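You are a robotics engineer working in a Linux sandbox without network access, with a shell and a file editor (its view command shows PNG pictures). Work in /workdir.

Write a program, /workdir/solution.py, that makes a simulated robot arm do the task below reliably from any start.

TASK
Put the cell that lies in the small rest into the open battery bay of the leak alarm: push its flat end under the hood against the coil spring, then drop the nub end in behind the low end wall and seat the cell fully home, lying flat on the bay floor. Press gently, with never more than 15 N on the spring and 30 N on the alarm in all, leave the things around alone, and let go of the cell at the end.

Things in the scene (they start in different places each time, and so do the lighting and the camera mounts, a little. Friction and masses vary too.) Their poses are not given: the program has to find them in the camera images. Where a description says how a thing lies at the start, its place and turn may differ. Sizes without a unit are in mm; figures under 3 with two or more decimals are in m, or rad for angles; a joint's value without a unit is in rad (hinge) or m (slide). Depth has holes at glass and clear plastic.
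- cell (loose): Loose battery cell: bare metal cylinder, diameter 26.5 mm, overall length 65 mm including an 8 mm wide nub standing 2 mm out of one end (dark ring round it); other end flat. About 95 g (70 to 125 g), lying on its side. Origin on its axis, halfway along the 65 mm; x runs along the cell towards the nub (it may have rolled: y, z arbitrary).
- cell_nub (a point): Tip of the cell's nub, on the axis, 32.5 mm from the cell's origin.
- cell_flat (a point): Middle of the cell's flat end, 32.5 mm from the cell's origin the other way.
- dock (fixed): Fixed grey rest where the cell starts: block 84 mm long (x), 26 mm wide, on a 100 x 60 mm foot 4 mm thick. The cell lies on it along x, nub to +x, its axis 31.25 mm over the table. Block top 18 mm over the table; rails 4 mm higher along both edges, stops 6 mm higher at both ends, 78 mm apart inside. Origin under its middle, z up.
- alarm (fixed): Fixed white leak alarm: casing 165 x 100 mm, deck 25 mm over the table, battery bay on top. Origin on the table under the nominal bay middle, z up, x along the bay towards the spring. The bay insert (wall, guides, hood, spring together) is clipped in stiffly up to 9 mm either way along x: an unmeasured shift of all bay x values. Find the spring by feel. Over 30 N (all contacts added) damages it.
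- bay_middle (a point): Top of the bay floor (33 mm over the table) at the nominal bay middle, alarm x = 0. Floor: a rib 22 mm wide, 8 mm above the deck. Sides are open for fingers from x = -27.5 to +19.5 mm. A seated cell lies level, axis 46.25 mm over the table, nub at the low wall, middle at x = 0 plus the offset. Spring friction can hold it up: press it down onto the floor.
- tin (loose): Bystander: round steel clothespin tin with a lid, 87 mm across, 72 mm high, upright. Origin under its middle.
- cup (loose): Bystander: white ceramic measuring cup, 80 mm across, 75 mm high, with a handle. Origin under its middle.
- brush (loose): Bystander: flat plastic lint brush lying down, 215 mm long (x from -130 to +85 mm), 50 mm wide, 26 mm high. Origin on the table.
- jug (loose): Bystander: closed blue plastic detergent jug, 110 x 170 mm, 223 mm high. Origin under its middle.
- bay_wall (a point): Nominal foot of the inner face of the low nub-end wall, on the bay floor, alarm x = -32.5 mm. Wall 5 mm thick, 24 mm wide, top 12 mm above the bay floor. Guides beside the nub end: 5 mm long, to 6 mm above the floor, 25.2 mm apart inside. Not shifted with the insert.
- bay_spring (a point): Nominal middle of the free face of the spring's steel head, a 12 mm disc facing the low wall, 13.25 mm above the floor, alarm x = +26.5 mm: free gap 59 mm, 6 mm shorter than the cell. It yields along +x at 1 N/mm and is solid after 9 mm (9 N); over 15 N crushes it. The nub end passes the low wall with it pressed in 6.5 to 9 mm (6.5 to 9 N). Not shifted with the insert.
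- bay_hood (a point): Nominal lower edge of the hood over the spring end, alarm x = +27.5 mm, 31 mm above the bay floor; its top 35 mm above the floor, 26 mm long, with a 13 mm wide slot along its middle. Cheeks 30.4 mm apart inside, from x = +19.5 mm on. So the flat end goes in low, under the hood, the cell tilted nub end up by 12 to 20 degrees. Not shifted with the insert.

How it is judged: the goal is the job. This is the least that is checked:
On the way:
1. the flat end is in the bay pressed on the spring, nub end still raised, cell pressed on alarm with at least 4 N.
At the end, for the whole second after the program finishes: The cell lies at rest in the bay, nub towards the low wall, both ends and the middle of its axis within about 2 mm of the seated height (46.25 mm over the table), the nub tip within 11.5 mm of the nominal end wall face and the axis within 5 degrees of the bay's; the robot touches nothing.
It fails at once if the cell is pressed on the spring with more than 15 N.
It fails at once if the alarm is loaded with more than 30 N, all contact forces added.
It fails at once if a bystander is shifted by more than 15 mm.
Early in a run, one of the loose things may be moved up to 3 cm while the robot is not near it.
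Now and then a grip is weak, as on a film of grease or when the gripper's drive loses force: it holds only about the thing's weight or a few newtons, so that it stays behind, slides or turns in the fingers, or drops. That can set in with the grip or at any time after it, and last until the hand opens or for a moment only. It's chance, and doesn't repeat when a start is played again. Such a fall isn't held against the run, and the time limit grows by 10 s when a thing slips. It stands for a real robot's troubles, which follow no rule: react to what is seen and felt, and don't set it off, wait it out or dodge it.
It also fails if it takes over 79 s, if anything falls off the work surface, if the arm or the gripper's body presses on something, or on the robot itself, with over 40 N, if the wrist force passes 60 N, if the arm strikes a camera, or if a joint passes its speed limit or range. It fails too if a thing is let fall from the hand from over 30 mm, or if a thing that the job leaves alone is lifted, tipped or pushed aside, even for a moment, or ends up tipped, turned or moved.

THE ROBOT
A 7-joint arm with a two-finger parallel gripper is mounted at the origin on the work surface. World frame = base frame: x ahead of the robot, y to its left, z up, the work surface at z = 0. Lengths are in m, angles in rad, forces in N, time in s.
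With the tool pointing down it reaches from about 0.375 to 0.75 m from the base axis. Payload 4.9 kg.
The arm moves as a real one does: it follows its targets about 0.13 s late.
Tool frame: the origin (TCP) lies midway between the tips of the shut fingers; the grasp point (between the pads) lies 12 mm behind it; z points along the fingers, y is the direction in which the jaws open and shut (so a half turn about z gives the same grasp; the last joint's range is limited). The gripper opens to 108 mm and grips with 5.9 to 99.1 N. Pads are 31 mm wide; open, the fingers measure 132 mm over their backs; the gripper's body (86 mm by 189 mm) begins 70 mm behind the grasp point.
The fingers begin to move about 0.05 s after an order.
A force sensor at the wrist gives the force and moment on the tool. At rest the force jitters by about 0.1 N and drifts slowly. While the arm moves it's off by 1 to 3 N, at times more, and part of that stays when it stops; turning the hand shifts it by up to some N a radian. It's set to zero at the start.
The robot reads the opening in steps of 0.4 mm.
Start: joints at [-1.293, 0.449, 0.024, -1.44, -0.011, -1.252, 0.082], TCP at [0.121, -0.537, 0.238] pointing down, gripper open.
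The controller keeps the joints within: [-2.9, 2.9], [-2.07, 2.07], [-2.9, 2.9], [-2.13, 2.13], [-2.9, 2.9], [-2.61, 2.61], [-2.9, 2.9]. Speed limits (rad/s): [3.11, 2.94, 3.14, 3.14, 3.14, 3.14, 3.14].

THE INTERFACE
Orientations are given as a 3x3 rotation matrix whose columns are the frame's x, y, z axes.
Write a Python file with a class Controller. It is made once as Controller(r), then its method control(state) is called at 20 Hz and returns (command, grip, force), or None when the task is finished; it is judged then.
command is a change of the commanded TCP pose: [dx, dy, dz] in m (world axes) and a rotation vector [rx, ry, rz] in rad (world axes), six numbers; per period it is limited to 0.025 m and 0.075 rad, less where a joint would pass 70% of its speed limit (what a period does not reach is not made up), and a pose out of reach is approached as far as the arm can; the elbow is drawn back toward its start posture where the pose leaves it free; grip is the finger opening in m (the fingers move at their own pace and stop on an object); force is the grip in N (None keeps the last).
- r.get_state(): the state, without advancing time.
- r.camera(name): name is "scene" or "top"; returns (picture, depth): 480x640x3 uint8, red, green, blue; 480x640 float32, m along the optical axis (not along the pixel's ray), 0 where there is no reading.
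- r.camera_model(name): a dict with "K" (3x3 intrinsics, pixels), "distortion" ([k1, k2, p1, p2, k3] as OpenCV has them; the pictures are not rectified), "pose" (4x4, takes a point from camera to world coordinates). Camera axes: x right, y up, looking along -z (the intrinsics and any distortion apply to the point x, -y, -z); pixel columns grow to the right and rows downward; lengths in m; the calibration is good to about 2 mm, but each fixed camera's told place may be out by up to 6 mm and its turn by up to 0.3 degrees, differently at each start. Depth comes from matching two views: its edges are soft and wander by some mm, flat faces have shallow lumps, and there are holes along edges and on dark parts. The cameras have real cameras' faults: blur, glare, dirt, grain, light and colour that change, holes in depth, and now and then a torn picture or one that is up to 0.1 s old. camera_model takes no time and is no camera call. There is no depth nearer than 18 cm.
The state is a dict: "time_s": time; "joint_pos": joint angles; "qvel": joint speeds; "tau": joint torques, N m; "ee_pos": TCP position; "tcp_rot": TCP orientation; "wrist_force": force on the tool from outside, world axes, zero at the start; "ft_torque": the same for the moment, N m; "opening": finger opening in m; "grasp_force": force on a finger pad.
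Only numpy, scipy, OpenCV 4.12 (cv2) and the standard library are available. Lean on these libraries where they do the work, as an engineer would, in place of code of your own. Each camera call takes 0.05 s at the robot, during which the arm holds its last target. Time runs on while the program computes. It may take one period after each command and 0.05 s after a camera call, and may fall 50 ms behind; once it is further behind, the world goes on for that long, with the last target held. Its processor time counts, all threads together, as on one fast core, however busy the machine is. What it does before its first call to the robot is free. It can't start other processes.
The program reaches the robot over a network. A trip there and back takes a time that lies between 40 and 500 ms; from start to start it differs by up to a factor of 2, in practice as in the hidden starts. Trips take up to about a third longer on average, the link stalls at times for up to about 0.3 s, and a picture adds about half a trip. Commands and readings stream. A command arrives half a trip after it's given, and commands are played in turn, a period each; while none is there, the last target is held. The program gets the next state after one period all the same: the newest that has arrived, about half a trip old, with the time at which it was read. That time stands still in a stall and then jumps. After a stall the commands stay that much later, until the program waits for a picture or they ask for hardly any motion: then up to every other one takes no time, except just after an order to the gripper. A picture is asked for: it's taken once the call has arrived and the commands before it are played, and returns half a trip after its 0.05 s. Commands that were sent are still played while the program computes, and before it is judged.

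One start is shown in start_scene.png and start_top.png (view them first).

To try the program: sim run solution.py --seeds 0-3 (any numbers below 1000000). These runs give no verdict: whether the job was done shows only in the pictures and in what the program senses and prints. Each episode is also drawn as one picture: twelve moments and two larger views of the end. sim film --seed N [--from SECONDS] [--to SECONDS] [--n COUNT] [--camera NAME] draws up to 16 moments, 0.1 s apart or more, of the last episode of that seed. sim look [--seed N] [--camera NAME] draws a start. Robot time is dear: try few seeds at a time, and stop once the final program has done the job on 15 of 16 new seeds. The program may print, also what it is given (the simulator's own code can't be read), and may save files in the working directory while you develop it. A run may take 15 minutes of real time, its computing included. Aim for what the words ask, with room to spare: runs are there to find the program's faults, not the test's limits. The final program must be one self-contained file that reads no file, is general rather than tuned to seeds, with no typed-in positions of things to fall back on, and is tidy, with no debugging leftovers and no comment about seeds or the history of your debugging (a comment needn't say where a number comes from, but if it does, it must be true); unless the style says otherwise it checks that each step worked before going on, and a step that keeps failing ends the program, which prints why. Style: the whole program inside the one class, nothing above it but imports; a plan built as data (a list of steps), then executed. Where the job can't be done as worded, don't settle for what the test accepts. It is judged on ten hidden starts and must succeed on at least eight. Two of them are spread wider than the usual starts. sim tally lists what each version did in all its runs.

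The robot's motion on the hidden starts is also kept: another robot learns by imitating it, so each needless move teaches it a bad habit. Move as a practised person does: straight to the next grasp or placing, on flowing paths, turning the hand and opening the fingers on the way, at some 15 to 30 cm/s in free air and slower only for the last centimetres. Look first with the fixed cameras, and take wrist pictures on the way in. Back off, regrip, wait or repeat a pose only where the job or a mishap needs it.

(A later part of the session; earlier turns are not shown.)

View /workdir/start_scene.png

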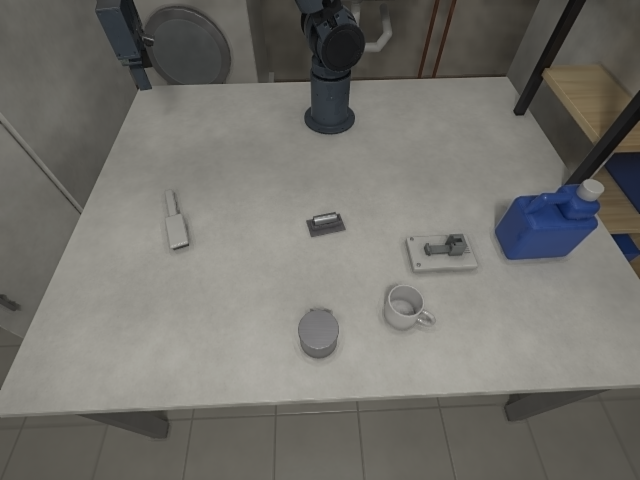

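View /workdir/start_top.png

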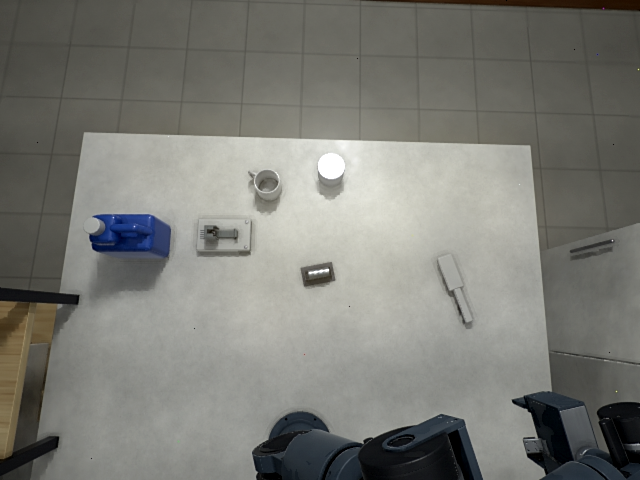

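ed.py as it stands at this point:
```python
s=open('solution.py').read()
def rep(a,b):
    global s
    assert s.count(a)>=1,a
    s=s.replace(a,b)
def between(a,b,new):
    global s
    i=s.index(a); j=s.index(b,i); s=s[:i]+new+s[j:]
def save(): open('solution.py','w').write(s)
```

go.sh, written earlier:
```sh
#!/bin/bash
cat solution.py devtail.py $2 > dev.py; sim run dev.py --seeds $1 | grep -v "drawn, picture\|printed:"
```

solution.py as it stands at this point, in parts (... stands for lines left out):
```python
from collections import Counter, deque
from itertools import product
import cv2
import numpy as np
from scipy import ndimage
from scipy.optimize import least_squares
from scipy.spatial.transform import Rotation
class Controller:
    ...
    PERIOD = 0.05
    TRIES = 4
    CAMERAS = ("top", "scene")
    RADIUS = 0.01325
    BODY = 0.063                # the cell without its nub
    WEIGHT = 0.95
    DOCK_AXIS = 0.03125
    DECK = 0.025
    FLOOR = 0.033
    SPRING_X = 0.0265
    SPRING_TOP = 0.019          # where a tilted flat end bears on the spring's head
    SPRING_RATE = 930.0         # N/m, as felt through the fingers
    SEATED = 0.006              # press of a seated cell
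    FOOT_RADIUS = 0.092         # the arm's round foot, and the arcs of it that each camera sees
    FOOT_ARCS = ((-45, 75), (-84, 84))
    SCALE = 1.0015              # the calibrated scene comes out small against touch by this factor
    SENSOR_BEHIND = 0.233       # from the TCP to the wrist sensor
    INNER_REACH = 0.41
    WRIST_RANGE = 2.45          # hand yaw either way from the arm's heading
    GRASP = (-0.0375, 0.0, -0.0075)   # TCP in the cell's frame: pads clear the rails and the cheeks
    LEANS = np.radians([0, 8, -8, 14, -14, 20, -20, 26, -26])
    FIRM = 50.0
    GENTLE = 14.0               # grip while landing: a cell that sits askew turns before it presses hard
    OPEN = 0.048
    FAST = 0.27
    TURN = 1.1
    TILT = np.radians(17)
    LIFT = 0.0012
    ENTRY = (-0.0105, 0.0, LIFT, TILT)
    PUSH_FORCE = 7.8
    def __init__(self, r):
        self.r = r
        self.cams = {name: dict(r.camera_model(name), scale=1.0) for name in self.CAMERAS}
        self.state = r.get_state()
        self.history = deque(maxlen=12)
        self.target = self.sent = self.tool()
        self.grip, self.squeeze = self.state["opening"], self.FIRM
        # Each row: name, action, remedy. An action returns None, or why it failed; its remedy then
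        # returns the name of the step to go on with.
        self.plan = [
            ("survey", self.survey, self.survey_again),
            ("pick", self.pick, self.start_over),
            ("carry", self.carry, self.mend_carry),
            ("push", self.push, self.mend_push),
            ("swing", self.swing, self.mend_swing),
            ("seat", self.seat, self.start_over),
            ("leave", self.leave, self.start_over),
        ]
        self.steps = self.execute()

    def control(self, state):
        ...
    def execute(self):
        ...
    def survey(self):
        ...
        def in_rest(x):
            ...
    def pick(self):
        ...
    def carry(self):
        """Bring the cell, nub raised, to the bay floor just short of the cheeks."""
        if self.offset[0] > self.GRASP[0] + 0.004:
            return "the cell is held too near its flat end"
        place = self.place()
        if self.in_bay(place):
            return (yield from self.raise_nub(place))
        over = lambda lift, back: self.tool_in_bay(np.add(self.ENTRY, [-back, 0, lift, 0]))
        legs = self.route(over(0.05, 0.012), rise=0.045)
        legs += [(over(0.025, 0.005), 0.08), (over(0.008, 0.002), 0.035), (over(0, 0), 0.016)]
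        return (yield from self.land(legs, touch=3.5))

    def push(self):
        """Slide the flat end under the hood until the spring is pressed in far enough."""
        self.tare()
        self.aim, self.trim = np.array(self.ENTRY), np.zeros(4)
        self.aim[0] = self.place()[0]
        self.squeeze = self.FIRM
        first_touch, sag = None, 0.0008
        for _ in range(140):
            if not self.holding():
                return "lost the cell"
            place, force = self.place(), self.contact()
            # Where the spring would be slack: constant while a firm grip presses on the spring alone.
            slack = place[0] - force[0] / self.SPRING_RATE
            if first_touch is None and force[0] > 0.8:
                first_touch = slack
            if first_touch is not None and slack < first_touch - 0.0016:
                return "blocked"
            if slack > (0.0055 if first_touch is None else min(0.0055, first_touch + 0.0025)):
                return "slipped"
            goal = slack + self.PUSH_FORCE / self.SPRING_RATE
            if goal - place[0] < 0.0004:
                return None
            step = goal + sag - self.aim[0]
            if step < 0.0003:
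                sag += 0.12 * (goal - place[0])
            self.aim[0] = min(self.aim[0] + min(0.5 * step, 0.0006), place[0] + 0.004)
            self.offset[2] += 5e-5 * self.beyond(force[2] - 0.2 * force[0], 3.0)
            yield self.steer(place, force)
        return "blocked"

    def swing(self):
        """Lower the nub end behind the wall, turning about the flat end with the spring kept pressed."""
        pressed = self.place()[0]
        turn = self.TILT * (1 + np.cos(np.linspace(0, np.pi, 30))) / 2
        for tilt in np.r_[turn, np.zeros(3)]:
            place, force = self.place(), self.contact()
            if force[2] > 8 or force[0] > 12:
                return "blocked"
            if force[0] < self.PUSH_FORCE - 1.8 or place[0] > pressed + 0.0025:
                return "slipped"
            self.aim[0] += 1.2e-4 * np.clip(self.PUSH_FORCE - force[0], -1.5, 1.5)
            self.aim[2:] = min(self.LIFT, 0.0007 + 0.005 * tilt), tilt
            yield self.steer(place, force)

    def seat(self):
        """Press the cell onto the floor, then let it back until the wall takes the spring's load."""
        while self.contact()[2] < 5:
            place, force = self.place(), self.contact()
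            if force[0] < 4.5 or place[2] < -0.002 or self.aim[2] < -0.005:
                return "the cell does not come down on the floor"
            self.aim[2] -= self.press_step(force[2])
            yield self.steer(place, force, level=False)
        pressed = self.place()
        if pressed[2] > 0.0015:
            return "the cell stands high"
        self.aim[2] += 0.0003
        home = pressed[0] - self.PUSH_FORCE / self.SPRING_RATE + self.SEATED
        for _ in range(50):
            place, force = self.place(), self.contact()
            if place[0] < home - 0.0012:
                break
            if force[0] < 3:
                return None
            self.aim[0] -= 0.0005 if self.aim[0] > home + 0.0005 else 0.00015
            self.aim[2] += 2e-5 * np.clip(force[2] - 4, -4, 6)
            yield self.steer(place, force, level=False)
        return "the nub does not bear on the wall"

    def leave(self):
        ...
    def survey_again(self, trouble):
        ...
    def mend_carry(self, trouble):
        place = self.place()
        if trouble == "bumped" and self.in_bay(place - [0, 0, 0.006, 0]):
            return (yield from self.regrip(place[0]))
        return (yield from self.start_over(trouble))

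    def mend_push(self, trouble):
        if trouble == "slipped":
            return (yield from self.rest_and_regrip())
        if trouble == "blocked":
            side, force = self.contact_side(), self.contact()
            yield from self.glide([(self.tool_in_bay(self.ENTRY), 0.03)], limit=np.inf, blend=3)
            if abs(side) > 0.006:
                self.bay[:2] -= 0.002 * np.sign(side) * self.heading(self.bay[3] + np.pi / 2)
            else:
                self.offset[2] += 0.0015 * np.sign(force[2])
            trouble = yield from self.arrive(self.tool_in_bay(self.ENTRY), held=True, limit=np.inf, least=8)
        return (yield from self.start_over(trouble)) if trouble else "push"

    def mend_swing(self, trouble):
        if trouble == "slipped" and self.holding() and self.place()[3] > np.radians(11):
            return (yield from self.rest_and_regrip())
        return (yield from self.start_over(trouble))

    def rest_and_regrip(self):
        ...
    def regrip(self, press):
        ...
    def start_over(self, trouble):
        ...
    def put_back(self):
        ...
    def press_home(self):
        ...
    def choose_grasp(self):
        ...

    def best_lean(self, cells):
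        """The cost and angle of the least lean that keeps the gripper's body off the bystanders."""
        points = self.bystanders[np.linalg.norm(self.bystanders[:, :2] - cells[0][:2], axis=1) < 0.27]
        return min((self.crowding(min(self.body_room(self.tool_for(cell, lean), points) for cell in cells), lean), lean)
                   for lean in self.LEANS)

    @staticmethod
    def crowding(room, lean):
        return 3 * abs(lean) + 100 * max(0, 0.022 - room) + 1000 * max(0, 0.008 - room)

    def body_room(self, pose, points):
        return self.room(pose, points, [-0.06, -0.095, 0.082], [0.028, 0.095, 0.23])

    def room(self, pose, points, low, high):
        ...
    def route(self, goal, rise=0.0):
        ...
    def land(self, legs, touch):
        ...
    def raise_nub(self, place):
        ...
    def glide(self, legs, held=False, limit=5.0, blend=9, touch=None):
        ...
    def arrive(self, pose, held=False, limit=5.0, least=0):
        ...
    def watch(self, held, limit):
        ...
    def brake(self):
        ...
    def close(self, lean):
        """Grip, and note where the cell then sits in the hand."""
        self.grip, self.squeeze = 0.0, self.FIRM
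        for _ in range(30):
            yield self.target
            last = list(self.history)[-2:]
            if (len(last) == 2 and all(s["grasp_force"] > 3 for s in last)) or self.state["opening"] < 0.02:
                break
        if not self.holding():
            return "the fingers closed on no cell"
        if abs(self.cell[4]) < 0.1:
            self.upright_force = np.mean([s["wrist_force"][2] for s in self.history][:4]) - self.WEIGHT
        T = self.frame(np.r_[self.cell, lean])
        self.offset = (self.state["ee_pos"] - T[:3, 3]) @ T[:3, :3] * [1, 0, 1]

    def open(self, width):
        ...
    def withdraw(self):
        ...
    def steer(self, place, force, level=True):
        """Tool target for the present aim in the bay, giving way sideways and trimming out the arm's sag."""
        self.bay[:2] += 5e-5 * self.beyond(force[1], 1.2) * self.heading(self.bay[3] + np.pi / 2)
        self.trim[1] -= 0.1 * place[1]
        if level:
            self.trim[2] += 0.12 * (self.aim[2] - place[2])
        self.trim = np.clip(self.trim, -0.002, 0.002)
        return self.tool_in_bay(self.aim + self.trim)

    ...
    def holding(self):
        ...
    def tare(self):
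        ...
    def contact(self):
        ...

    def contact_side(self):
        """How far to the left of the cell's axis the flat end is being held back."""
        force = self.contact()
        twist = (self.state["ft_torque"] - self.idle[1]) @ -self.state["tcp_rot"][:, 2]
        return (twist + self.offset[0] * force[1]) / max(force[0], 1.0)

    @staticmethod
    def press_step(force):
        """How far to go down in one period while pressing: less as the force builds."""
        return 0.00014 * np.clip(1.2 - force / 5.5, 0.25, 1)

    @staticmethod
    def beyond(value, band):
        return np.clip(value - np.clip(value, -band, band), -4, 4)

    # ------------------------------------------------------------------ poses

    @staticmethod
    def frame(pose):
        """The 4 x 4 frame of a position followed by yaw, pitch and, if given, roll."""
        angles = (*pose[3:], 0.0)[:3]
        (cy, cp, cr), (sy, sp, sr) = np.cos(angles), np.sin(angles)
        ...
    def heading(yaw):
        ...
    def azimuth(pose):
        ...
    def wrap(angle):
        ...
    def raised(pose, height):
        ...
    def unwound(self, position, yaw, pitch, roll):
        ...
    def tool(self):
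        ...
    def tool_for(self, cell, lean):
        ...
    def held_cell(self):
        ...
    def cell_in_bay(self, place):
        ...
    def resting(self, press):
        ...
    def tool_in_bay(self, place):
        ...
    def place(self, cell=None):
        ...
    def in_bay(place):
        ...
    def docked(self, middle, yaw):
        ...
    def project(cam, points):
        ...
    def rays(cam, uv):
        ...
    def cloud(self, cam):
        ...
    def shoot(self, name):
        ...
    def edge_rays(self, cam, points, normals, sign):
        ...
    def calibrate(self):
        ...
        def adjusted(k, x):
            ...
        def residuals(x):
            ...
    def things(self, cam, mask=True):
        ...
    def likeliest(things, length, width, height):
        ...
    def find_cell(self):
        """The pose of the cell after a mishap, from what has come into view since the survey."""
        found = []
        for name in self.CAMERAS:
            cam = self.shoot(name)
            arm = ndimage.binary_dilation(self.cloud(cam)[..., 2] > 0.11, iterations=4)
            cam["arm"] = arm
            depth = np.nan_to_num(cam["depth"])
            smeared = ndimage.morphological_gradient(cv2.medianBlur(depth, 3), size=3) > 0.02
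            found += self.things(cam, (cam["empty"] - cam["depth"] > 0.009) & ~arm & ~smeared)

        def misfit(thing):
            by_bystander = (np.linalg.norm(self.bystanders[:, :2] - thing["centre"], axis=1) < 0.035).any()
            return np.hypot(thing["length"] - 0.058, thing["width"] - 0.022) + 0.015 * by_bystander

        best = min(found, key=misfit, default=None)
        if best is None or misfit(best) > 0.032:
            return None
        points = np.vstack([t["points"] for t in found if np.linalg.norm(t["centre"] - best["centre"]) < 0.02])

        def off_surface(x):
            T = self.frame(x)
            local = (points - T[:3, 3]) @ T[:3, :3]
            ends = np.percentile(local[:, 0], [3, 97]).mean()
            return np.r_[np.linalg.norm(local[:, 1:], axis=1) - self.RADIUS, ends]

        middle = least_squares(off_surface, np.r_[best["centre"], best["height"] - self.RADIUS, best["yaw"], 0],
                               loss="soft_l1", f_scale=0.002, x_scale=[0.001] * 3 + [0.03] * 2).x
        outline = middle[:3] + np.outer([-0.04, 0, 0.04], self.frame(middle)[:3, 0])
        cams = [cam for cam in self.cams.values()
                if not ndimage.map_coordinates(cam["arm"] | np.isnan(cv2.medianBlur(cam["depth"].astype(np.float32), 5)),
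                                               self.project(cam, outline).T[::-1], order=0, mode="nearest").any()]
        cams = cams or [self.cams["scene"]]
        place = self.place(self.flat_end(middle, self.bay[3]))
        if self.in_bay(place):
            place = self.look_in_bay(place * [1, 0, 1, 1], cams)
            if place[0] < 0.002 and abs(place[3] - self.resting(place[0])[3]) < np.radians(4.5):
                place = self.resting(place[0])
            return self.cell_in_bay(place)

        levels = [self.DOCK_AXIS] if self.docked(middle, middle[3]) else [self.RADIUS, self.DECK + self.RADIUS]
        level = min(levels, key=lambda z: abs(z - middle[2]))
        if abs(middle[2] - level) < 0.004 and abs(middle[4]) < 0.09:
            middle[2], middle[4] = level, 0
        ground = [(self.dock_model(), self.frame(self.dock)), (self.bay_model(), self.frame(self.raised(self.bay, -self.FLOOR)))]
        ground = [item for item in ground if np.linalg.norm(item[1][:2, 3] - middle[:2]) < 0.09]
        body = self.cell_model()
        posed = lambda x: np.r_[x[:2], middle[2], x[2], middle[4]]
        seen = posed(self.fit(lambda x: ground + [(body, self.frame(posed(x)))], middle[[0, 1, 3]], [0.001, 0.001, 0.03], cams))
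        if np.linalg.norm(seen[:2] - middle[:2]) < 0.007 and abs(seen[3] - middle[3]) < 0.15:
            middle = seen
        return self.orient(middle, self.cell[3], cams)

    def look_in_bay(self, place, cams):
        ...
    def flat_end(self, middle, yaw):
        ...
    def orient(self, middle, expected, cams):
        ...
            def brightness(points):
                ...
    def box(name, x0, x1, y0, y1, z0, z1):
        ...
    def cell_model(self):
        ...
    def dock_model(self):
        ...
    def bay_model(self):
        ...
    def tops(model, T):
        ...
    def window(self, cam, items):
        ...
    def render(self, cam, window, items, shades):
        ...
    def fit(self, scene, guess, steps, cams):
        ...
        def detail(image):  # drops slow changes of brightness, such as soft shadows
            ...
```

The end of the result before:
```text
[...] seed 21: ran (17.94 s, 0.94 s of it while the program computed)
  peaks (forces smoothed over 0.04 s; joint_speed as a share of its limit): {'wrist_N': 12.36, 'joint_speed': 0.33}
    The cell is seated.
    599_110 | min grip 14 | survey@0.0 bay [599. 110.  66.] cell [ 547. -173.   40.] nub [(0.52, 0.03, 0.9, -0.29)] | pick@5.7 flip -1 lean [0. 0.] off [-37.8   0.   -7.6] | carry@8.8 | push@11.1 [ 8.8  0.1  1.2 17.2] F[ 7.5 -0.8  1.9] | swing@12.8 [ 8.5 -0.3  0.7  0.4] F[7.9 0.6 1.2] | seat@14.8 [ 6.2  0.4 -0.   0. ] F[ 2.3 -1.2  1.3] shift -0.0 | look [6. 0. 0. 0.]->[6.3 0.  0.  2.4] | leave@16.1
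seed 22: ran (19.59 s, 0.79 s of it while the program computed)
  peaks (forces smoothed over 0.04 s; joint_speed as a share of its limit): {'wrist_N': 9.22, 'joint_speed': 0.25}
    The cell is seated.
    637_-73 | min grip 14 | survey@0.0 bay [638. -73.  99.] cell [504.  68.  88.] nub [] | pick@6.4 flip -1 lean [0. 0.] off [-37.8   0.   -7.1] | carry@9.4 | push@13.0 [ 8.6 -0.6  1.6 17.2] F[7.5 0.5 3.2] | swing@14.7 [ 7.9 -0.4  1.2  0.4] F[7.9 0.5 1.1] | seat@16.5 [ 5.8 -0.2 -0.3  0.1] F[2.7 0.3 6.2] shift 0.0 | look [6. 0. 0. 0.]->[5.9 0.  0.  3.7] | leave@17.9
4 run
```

```bash
cd /workdir; sed -i 's/+ 100 \* max(0, 0.022 - room)/+ 200 * max(0, 0.022 - room)/' solution.py; python3 pl.py data/r_637_-73.pkl 8 18; python3 pl.py data/r_585_-263.pkl 6 23 pics/z2.png; python3 - <<'E'
import pickle,glob,numpy as np
for f in ['599_-156','585_-263']:
    L=pickle.load(open(f'data/r_{f}.pkl','rb'))['log']; p=None
    for l in L:
        k=(l[0],round(l[1]['grasp_force']/2)*2)
        if k!=p and (k[1]>0 or (p and p[1]>0)): print(k,round(l[1]['time_s'],2),round(l[1]['opening']*1e3,1),end='; ')
        p=k
    print()
E
```

View /workdir/pics/z1.png

View /workdir/pics/z2.png

```text
('pick', 8) 6.68 26.3; ('carry', 50) 6.74 25.9; ('carry', 38) 6.89 25.9; ('carry', 8) 6.93 26.3; ('carry', 4) 6.98 26.3; ('carry', 0) 7.28 7.7; ('pick', 50) 12.08 25.9; ('carry', 50) 12.13 25.9; ('carry', 14) 14.22 26.3; ('push', 14) 15.57 26.3; ('push', 50) 15.68 25.9; ('mend_push', 50) 16.18 25.9; ('push', 50) 16.93 25.9; ('rest_and_regrip', 20) 18.83 26.3; ('rest_and_regrip', 50) 18.88 25.9; ('rest_and_regrip', 14) 19.27 26.3; ('regrip', 14) 19.98 26.3; ('regrip', 4) 20.12 26.3; ('regrip', 0) 20.18 29.6; ('regrip', 50) 21.27 25.9; ('push', 50) 22.43 25.9; ('swing', 50) 24.38 25.9; ('seat', 50) 26.02 25.9; ('leave', 50) 27.82 25.9; ('leave', 22) 27.98 25.9; ('leave', 0) 28.03 30.3; 
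('pick', 50) 6.72 25.9; ('carry', 50) 6.77 25.9; ('carry', 14) 9.57 26.3; ('carry', 12) 9.82 26.3; ('push', 12) 10.87 26.3; ('rest_and_regrip', 12) 12.67 26.3; ('rest_and_regrip', 50) 12.87 25.9; ('rest_and_regrip', 14) 13.17 26.3; ('regrip', 14) 13.92 26.3; ('regrip', 0) 14.07 27.0; ('regrip', 50) 15.17 25.9; ('push', 50) 16.32 25.9; ('swing', 50) 18.37 25.9; ('seat', 50) 20.02 25.9; ('leave', 50) 21.37 25.9; ('leave', 0) 21.52 27.0;
```

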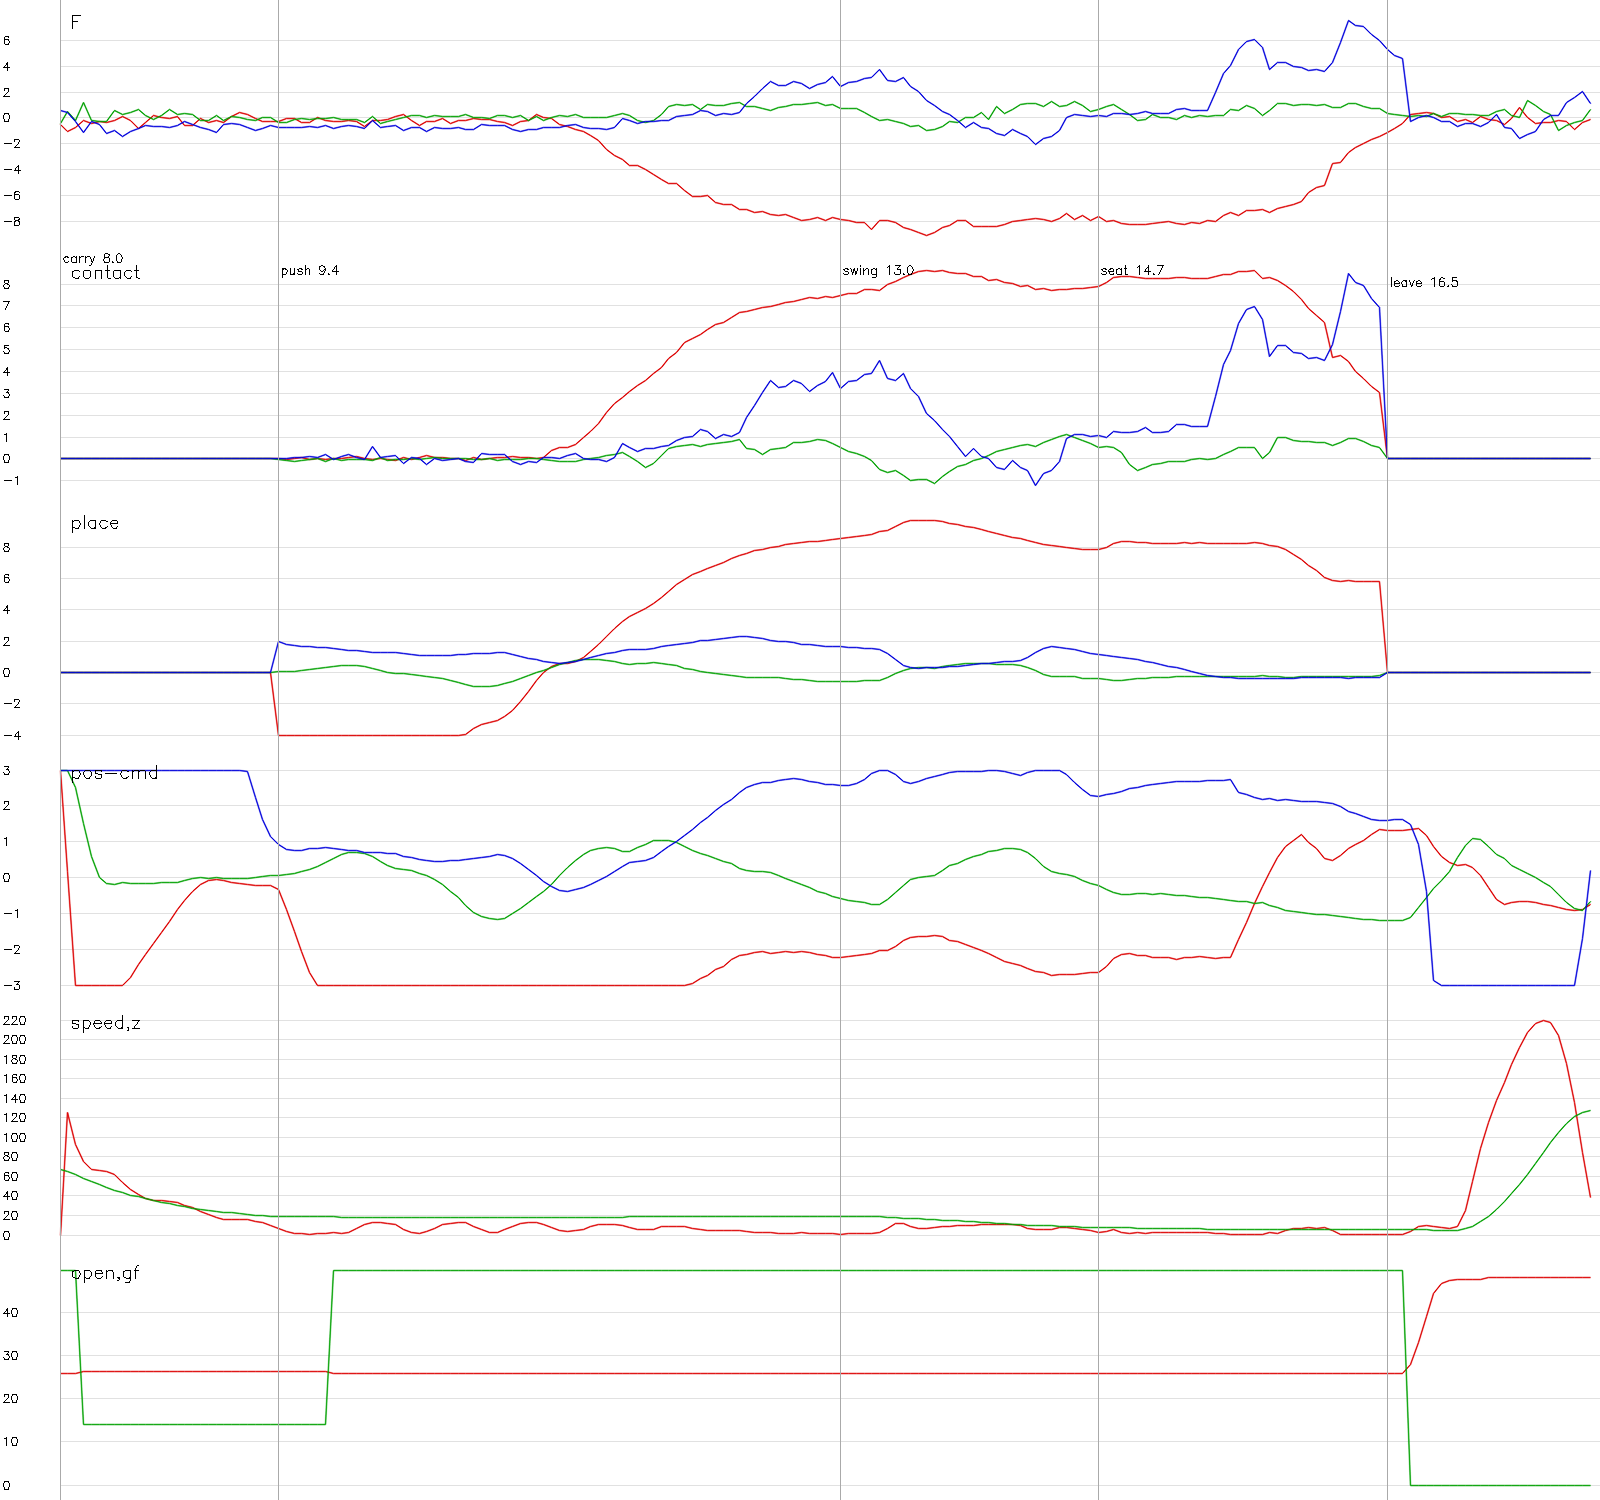

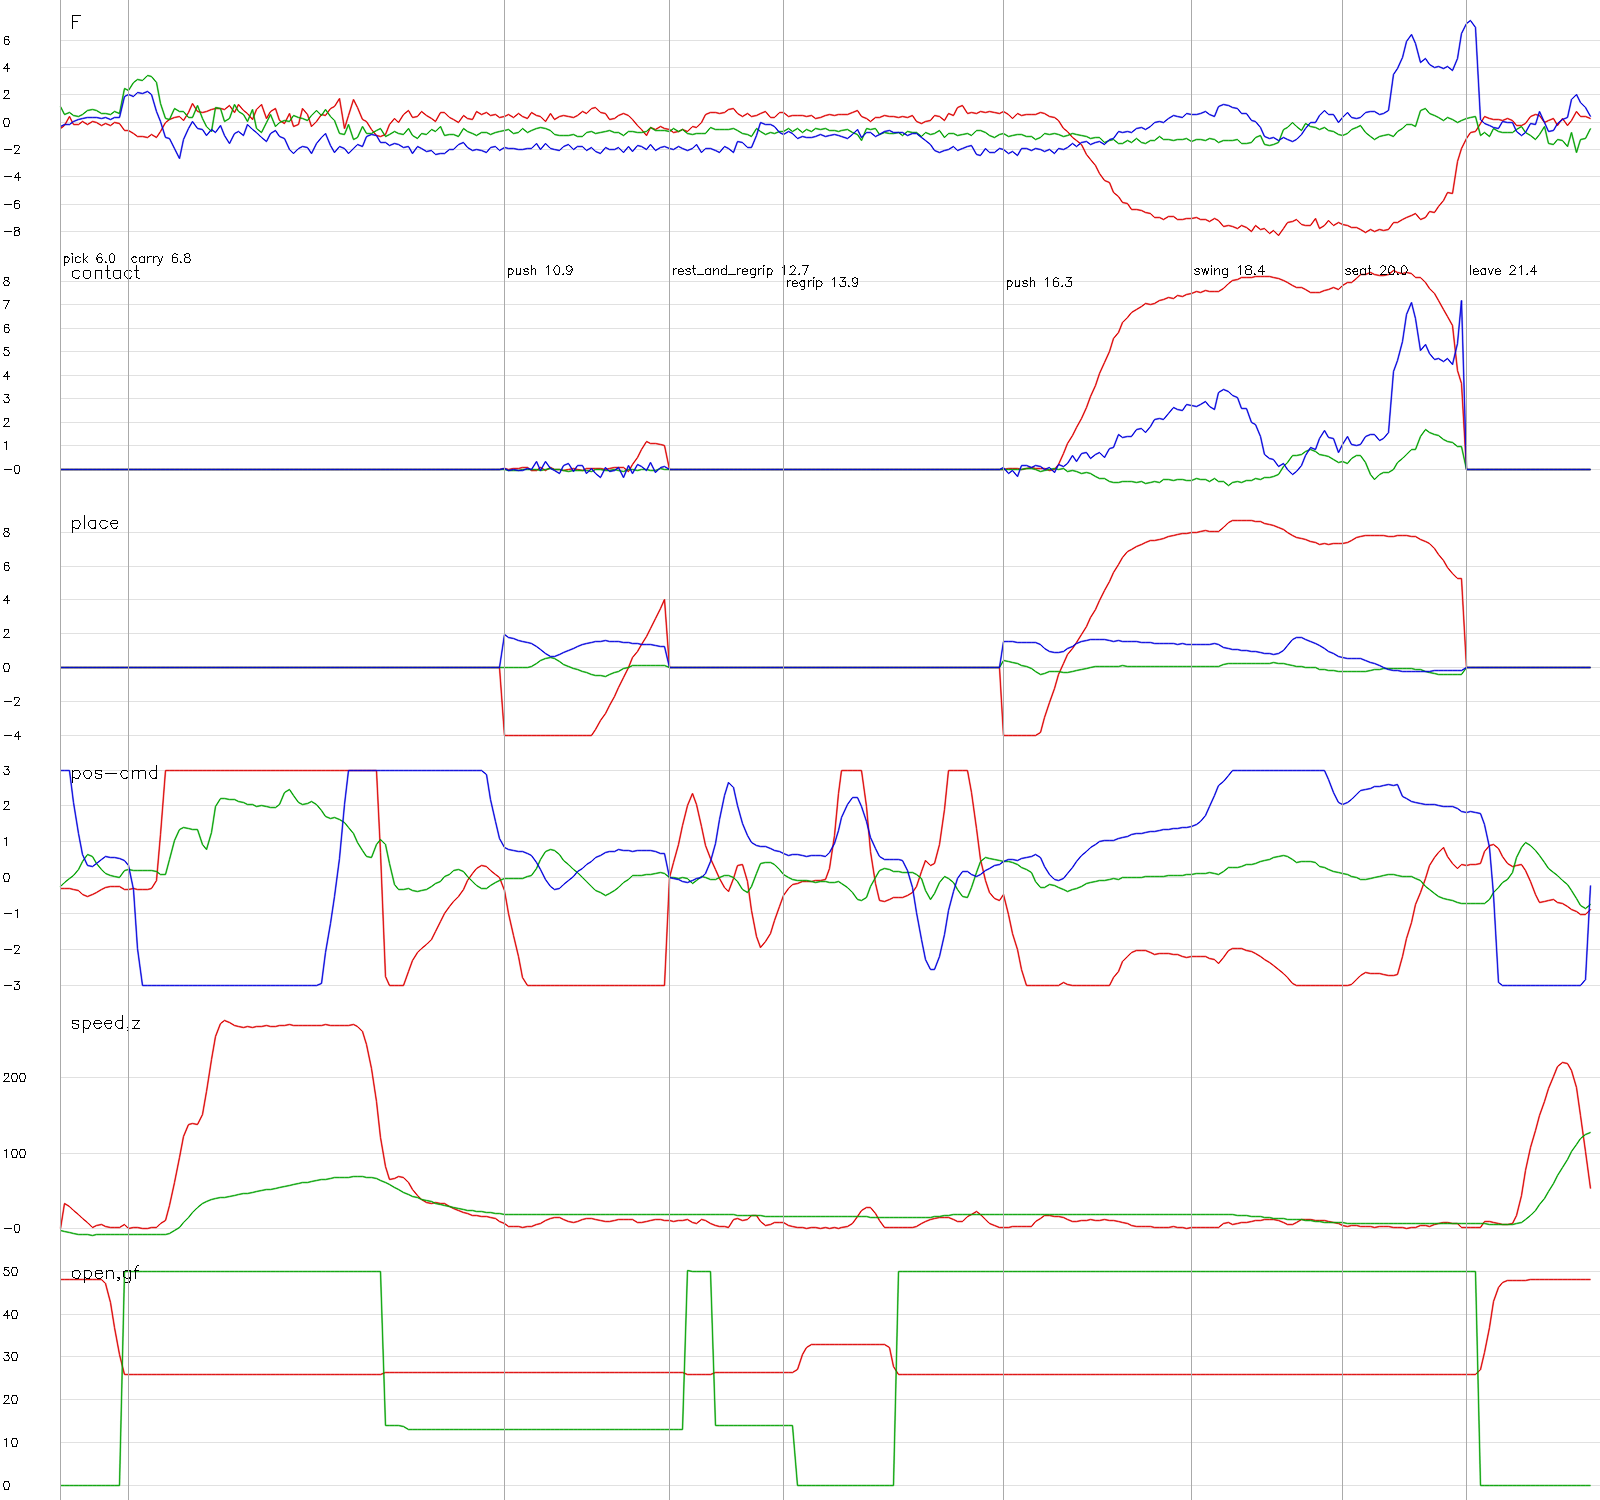

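```bash
cd /workdir; python3 - <<'E'
from ed import *
rep("self.trim[1] -= 0.1 * place[1]","self.trim[1] -= 0.05 * place[1]")
rep("self.trim[2] += 0.12 *","self.trim[2] += 0.07 *")
rep("1.2e-4 * np.clip(self.PUSH_FORCE","9e-5 * np.clip(self.PUSH_FORCE")
rep("min(0.5 * step, 0.0006), place[0] + 0.004)","min(0.5 * step, 0.00055), place[0] + 0.0045)")
rep("first_touch, sag = None, 0.0008","first_touch, sag = None, 0.0011")
rep("""            self.offset[2] += 5e-5 * self.beyond(force[2] - 0.2 * force[0], 3.0)
""","")
rep("""            if first_touch is not None and slack < first_touch - 0.0016:
""","""            if abs(force[2] - 0.2 * force[0]) > 5 or (first_touch is not None and slack < first_touch - 0.0016):
""")
rep("if pressed[2] > 0.0015:","if pressed[2] > 0.0008:")
rep("""        if self.in_bay(place):
            return (yield from self.raise_nub(place))
        over = lambda lift, back: self.tool_in_bay(np.add(self.ENTRY, [-back, 0, lift, 0]))
        legs = self.route(over(0.05, 0.012), rise=0.045)
        legs += [(over(0.025, 0.005), 0.08), (over(0.008, 0.002), 0.035), (over(0, 0), 0.016)]
        return (yield from self.land(legs, touch=3.5))
""","""        if self.in_bay(place):
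            trouble = yield from self.raise_nub(place)
        else:
            over = lambda lift, back: self.tool_in_bay(np.add(self.ENTRY, [-back, 0, lift, 0]))
            legs = self.route(over(0.05, 0.012), rise=0.045)
            legs += [(over(0.025, 0.005), 0.08), (over(0.008, 0.002), 0.035), (over(0, 0), 0.016)]
            trouble = yield from self.land(legs, touch=3.5)
        return trouble or (None if self.tilt_known else "the cell may sit askew in the fingers")
""")
rep("""        if trouble == "bumped" and self.in_bay(place - [0, 0, 0.006, 0]):""","""        if self.holding() and self.in_bay(place - [0, 0, 0.006, 0]) and place[0] < 0:""")
between("        if trouble == \"blocked\":\n            side","    def mend_swing",'''        if trouble != "blocked":
            return (yield from self.start_over(trouble))
        side, force = self.contact_side(), self.contact()
        yield from self.glide([(self.tool_in_bay(self.ENTRY), 0.03)], limit=np.inf, blend=3)
        on_cheek = abs(side) > 0.006 and abs(force[2]) < force[0]
        if on_cheek:
            self.bay[:2] -= 0.002 * np.sign(side) * self.heading(self.bay[3] + np.pi / 2)
        trouble = yield from self.arrive(self.tool_in_bay(self.ENTRY), held=True, limit=np.inf, least=8)
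        if trouble:
            return (yield from self.start_over(trouble))
        return "push" if on_cheek else (yield from self.regrip(self.ENTRY[0]))

''')
rep("""        self.history = deque(maxlen=12)
""","""        self.history = deque(maxlen=12)
        self.tilt_known = True
        self.upright_force = -self.WEIGHT
""")
rep("        if abs(self.cell[4]) < 0.1:","        if abs(self.cell[4]) + abs(lean) < 0.1:")
rep("""            if place[0] < 0.002 and abs(place[3] - self.resting(place[0])[3]) < np.radians(4.5):
                place = self.resting(place[0])
            return self.cell_in_bay(place)
""","""            self.tilt_known = place[0] < 0.002 and abs(place[3] - self.resting(place[0])[3]) < np.radians(4.5)
            return self.cell_in_bay(self.resting(place[0]) if self.tilt_known else place)
""")
rep("""        if abs(middle[2] - level) < 0.004 and abs(middle[4]) < 0.09:
""","""        self.tilt_known = abs(middle[2] - level) < 0.004 and abs(middle[4]) < 0.09
        if self.tilt_known:
""")
rep("""        self.bay[:2] += 5e-5 * self.beyond(force[1], 1.2) * self.heading""","""        pushed = np.clip(force[1] - np.clip(force[1], -1.2, 1.2), -4, 4)
        self.bay[:2] += 5e-5 * pushed * self.heading""")
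between("    @staticmethod\n    def beyond(","    # ------------------------------------------------------------------ poses","")
save()
E
cat > inj3.py <<'E'
Dev=Controller
class Controller(Dev):
    def after_survey(s):
        s.k=CASES[KEY[s.name]]; s.notes.append('CASE %s'%(s.k,))
    def best_lean(s,cells):
        o=Dev.best_lean(s,cells)
        return (o[0],np.radians(20)) if s.k[0]=='lean' and len(cells)==3 else o
    def close(s,lean):
        o=yield from Dev.close(s,lean)
        if s.k[0]=='z' and 'z' not in s.once: s.once.add('z'); s.offset[2]-=s.k[1]
        return o
    def inject(s,out):
        if hasattr(s,'k') and s.tag==s.k[0] and 'd' not in s.once and s.tick>=s.k[1]:
            if s.tick>=s.k[1]+2: s.once.add('d')
            return out[0],.0275,out[2]
        return out
import collections
class K(dict):
    def __missing__(s,n):
        b=np.array([int(x) for x in n.split('_')]); return int(np.argmin([np.abs(b-p).sum() for p in POS]))
KEY=K()
POS=[(512,151),(501,-266),(596,131),(542,-231),(578,97),(424,-277),(436,243),(591,-213)]
CASES=[('swing',6),('swing',15),('swing',22),('seat',2),('z',.006),('z',.017),('lean',),('z',-.005)]
E
./go.sh 0-7 inj3.py
```

```text
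seed 0: ran (24.13 s, 0.57 s of it while the program computed)
  peaks (forces smoothed over 0.04 s; joint_speed as a share of its limit): {'wrist_N': 12.85, 'joint_speed': 0.47}
    11.8 s, swing: slipped
    The cell is seated.
    512_151 | min grip 14 | CASE ('swing', 6) | survey@0.0 bay [513. 151.  62.] cell [548. -14. 135.] nub [(-0.44, 0.57, 0.38, 0.47)] | pick@5.8 flip -1 lean [0. 0.] off [-37.7   0.   -7. ] | carry@9.0 | push@11.3 [ 6.4 -0.   0.6 17.3] F[ 7.5 -0.2  3.5] | swing@11.8 [ 7.1 -0.1  0.5 16.8] F[ 2.5 -0.1  0.8] | regrip@16.0 | rest_and_regrip@16.0 | push@17.8 [ 7.5  0.1  1.1 17.3] F[ 7.5 -0.6  1.4] | swing@19.5 [7.3 0.4 0.5 0.6] F[8.  1.3 0.4] | seat@20.9 [ 5.  -0.3  0.4  0.1] F[ 2.3  0.  -0.5] shift 0.2 | look [6. 0. 0. 0.]->[5.8 0.  0.  1. ] | leave@22.3
seed 1: ran (35.14 s, 0.78 s of it while the program computed)
  peaks (forces smoothed over 0.04 s; joint_speed as a share of its limit): {'wrist_N': 26.99, 'joint_speed': 0.4}
    12.8 s, swing: slipped
    20.6 s, push: slipped
    The cell is seated.
    502_-266 | min grip 7 | CASE ('swing', 15) | survey@0.0 bay [ 503. -266.  116.] cell [650. 119.  72.] nub [] | pick@6.2 flip -1 lean [0. 0.] off [-37.8   0.   -7.1] | carry@9.8 | push@12.0 [ 7.4 -0.1  1.8 17.2] F[7.5 0.  0.8] | swing@12.8 [ 8.2  0.2  1.2 10.6] F[ 0.3 -0.2  1.4] | look [-1.9 -0.  -0.7 13.6]->[ 1.   0.   0.  12.7] | start_over@14.4 -> pick  [ 491.1 -242.9   45.9  116.1   12.2] | pick@18.1 flip -1 lean [0. 0.] off [-37.5   0.   -7.2] | carry@19.3 | push@20.6 [ 6.3 -0.   1.4 17.1] F[0.7 0.1 1.3] | regrip@27.3 | rest_and_regrip@27.3 | mend_push@27.3 | push@29.1 [ 8.9 -0.2  1.6 17.2] F[7.5 0.1 1.5] | swing@30.7 [8.4 0.2 0.4 0.5] F[ 8.  -0.   1.4] | seat@32.0 [ 6.1 -0.2  0.1  0.1] F[2.9 0.8 7.9] shift 0.0 | look [6. 0. 0. 0.]->[6.5 0.  0.  1.4] | leave@33.3
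seed 2: ran (33.82 s, 0.63 s of it while the program computed)
  peaks (forces smoothed over 0.04 s; joint_speed as a share of its limit): {'wrist_N': 11.39, 'joint_speed': 0.28}
    11.9 s, swing: slipped
    22.7 s, carry: the cell may sit askew in the fingers
    The cell is seated.
    596_131 | min grip 14 | CASE ('swing', 22) | survey@0.0 bay [597. 132.  67.] cell [ 538. -110.   63.] nub [(0.32, 0.09, 0.77, -0.2)] | pick@5.3 flip -1 lean [0. 0.] off [-37.8  -0.   -6.9] | carry@8.3 | push@10.7 [ 8.6 -0.   1.2 17.2] F[7.4 0.1 0.3] | swing@11.9 [9.4 0.1 0.7 4.5] F[0.7 0.3 1.4] | look [ 1.7  0.   4.3 -4.6]->[4.2 0.  2.1 0.2] | press_home@18.3 -> False 0.001594875244395895 [6.091e+02 1.597e+02 4.840e+01 6.670e+01 2.000e-01] | start_over@18.3 -> pick 0.001594875244395895 [6.091e+02 1.597e+02 4.840e+01 6.670e+01 2.000e-01] | pick@20.9 flip -1 lean [0. 0.] off [-37.7  -0.   -7. ] | carry@22.7 | regrip@25.2 | push@27.1 [ 7.6 -0.   1.1 17.3] F[ 7.5 -0.6  1.3] | swing@28.8 [7.5 0.4 0.4 0.7] F[8.2 1.1 0.8] | seat@30.5 [ 5.1 -0.1  0.2  0.1] F[ 2.7 -1.6 -0.7] shift 0.4 | look [6. 0. 0. 0.]->[ 5.8  0.   0.  -0. ] | leave@32.0
seed 3: ran (21.81 s, 0.92 s of it while the program computed)
  peaks (forces smoothed over 0.04 s; joint_speed as a share of its limit): {'wrist_N': 8.5, 'joint_speed': 0.27}
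    13.6 s, seat: the cell does not come down on the floor
    The cell is seated.
    543_-231 | min grip 7 | CASE ('seat', 2) | survey@0.0 bay [ 544. -232.   95.] cell [533. 124.  72.] nub [] | pick@6.0 flip -1 lean [0. 0.] off [-37.8   0.   -7. ] | carry@9.4 | push@11.7 [ 8.2  0.3  1.3 17.1] F[ 7.5 -0.1  0.8] | swing@13.3 [ 7.6 -0.2  0.8  0.4] F[7.9 0.3 1.4] | seat@13.6 [ 9.3 -0.3  0.6  0.1] F[0.1 0.1 0.8] shift 0.0 | look [ 1.9 -0.   2.6 -5.7]->[6.  0.  0.  0.1] | press_home@20.5 -> True -0.0003341389592389221 [ 5.409e+02 -1.995e+02  4.620e+01  9.480e+01  1.000e-01] | start_over@20.5 -> done -0.0003341389592389221 [ 5.409e+02 -1.995e+02  4.620e+01  9.480e+01  1.000e-01]
seed 4: ran (23.08 s, 0.87 s of it while the program computed)
  peaks (forces smoothed over 0.04 s; joint_speed as a share of its limit): {'wrist_N': 14.69, 'joint_speed': 0.25}
    8.9 s, carry: bumped
    14.6 s, swing: blocked
    The cell is seated.
    579_97 | min grip 14 | CASE ('z', 0.006) | survey@0.0 bay [580.  98.  66.] cell [ 658. -142.   78.] nub [(0.21, 0.08, 0.78, -0.21)] | pick@5.7 flip -1 lean [0. 0.] off [-37.5  -0.  -13.1] | carry@8.9 | regrip@10.8 | push@13.1 [ 5.7  0.   1.2 17.2] F[ 7.5 -0.   1.7] | swing@14.6 [5.3 0.1 0.7 1.3] F[ 9.9  2.2 10. ] | look [ 2.1 -0.   2.2 -5. ]->[6.2 0.  0.1 2.1] | press_home@21.6 -> True -0.0003491645870072127 [593.  127.5  46.4  66.    2.1] | start_over@21.6 -> done -0.0003491645870072127 [593.  127.5  46.4  66.    2.1]
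seed 5: ran (31.37 s, 0.81 s of it while the program computed)
  peaks (forces smoothed over 0.04 s; joint_speed as a share of its limit): {'wrist_N': 25.87, 'joint_speed': 0.17}
    10.4 s, carry: bumped
    The cell is seated.
    424_-277 | min grip 14 | CASE ('z', 0.017) | survey@0.0 bay [ 425. -278.   78.] cell [541. 281.  58.] nub [(-0.29, 0.16, 0.43, 0.02)] | pick@6.4 flip 1 lean [0. 0.] off [-37.7  -0.  -23.9] | carry@10.4 | put_back@14.5 | start_over@16.0 -> pick  [544.  283.4  31.2  56.6   0. ] | pick@18.9 flip 1 lean [0. 0.] off [-37.6  -0.   -6.9] | carry@23.1 | push@25.2 [ 8.9  0.2  1.4 17. ] F[ 7.5 -0.6  1.2] | swing@26.9 [ 7.8 -0.2  1.1  0.1] F[8.4 0.8 0.9] | seat@28.2 [ 6.1 -0.5 -0.1 -0.1] F[2.4 1.1 7. ] shift 0.0 | look [6. 0. 0. 0.]->[5.7 0.  0.  1.7] | leave@29.5
seed 6: ran (18.26 s, 0.56 s of it while the program computed)
  peaks (forces smoothed over 0.04 s; joint_speed as a share of its limit): {'wrist_N': 12.98, 'joint_speed': 0.22}
    The cell is seated.
    437_244 | min grip 3 | CASE ('lean',) | survey@0.0 bay [437. 244.  84.] cell [ 558. -159.   91.] nub [] | pick@5.5 flip -1 lean [ 0. 20.] off [-37.7   0.   -7.1] | carry@9.2 | push@11.5 [ 7.5 -0.   1.3 17.2] F[ 7.4 -0.3  1. ] | swing@13.2 [7.3 0.2 0.6 0.6] F[ 8.   1.4 -0. ] | seat@14.9 [ 5.  -0.1  0.4  0.1] F[ 2.6 -0.8  0.7] shift 0.1 | look [6. 0. 0. 0.]->[6.2 0.  0.1 0.9] | leave@16.3
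seed 7: ran (39.68 s, 0.92 s of it while the program computed)
  peaks (forces smoothed over 0.04 s; joint_speed as a share of its limit): {'wrist_N': 9.46, 'joint_speed': 0.24}
    17.5 s, seat: the nub does not bear on the wall
    28.6 s, carry: the cell may sit askew in the fingers
    The cell is seated.
    591_-214 | min grip 9 | CASE ('z', -0.005) | survey@0.0 bay [ 592. -214.   74.] cell [479. 192.  88.] nub [(-0.26, 0.21, 0.54, 0.02)] | pick@6.6 flip -1 lean [0. 0.] off [-37.7   0.   -2. ] | carry@10.2 | push@12.8 [ 6.8 -0.1  1.5 17.2] F[7.5 0.9 1.9] | swing@14.5 [ 6.4 -0.3  0.3  0.5] F[7.7 0.1 1.5] | seat@17.5 [ 3.1 -0.2 -2.   0.1] F[ 3.6 -0.1  8.4] shift 0.0 | look [ 3.6 -0.   2.1 -1.6]->[5.  0.  0.  2.8] | press_home@24.2 -> False 0.0011929985821041017 [ 600.3 -184.    46.2   74.4    2.8] | start_over@24.2 -> pick 0.0011929985821041017 [ 600.3 -184.    46.2   74.4    2.8] | pick@26.8 flip -1 lean [0. 0.] off [-37.8  -0.   -7. ] | carry@28.6 | regrip@31.0 | push@32.9 [ 7.2 -0.1  1.8 17.2] F[7.5 0.5 1.2] | swing@34.5 [ 6.9 -0.1  0.2  0.4] F[8.  0.3 1.4] | seat@36.5 [ 4.7 -0.5  0.1  0. ] F[2.8 0.4 6.6] shift 0.1 | look [6. 0. 0. 0.]->[6.  0.  0.  0.4] | leave@37.9
8 run
```

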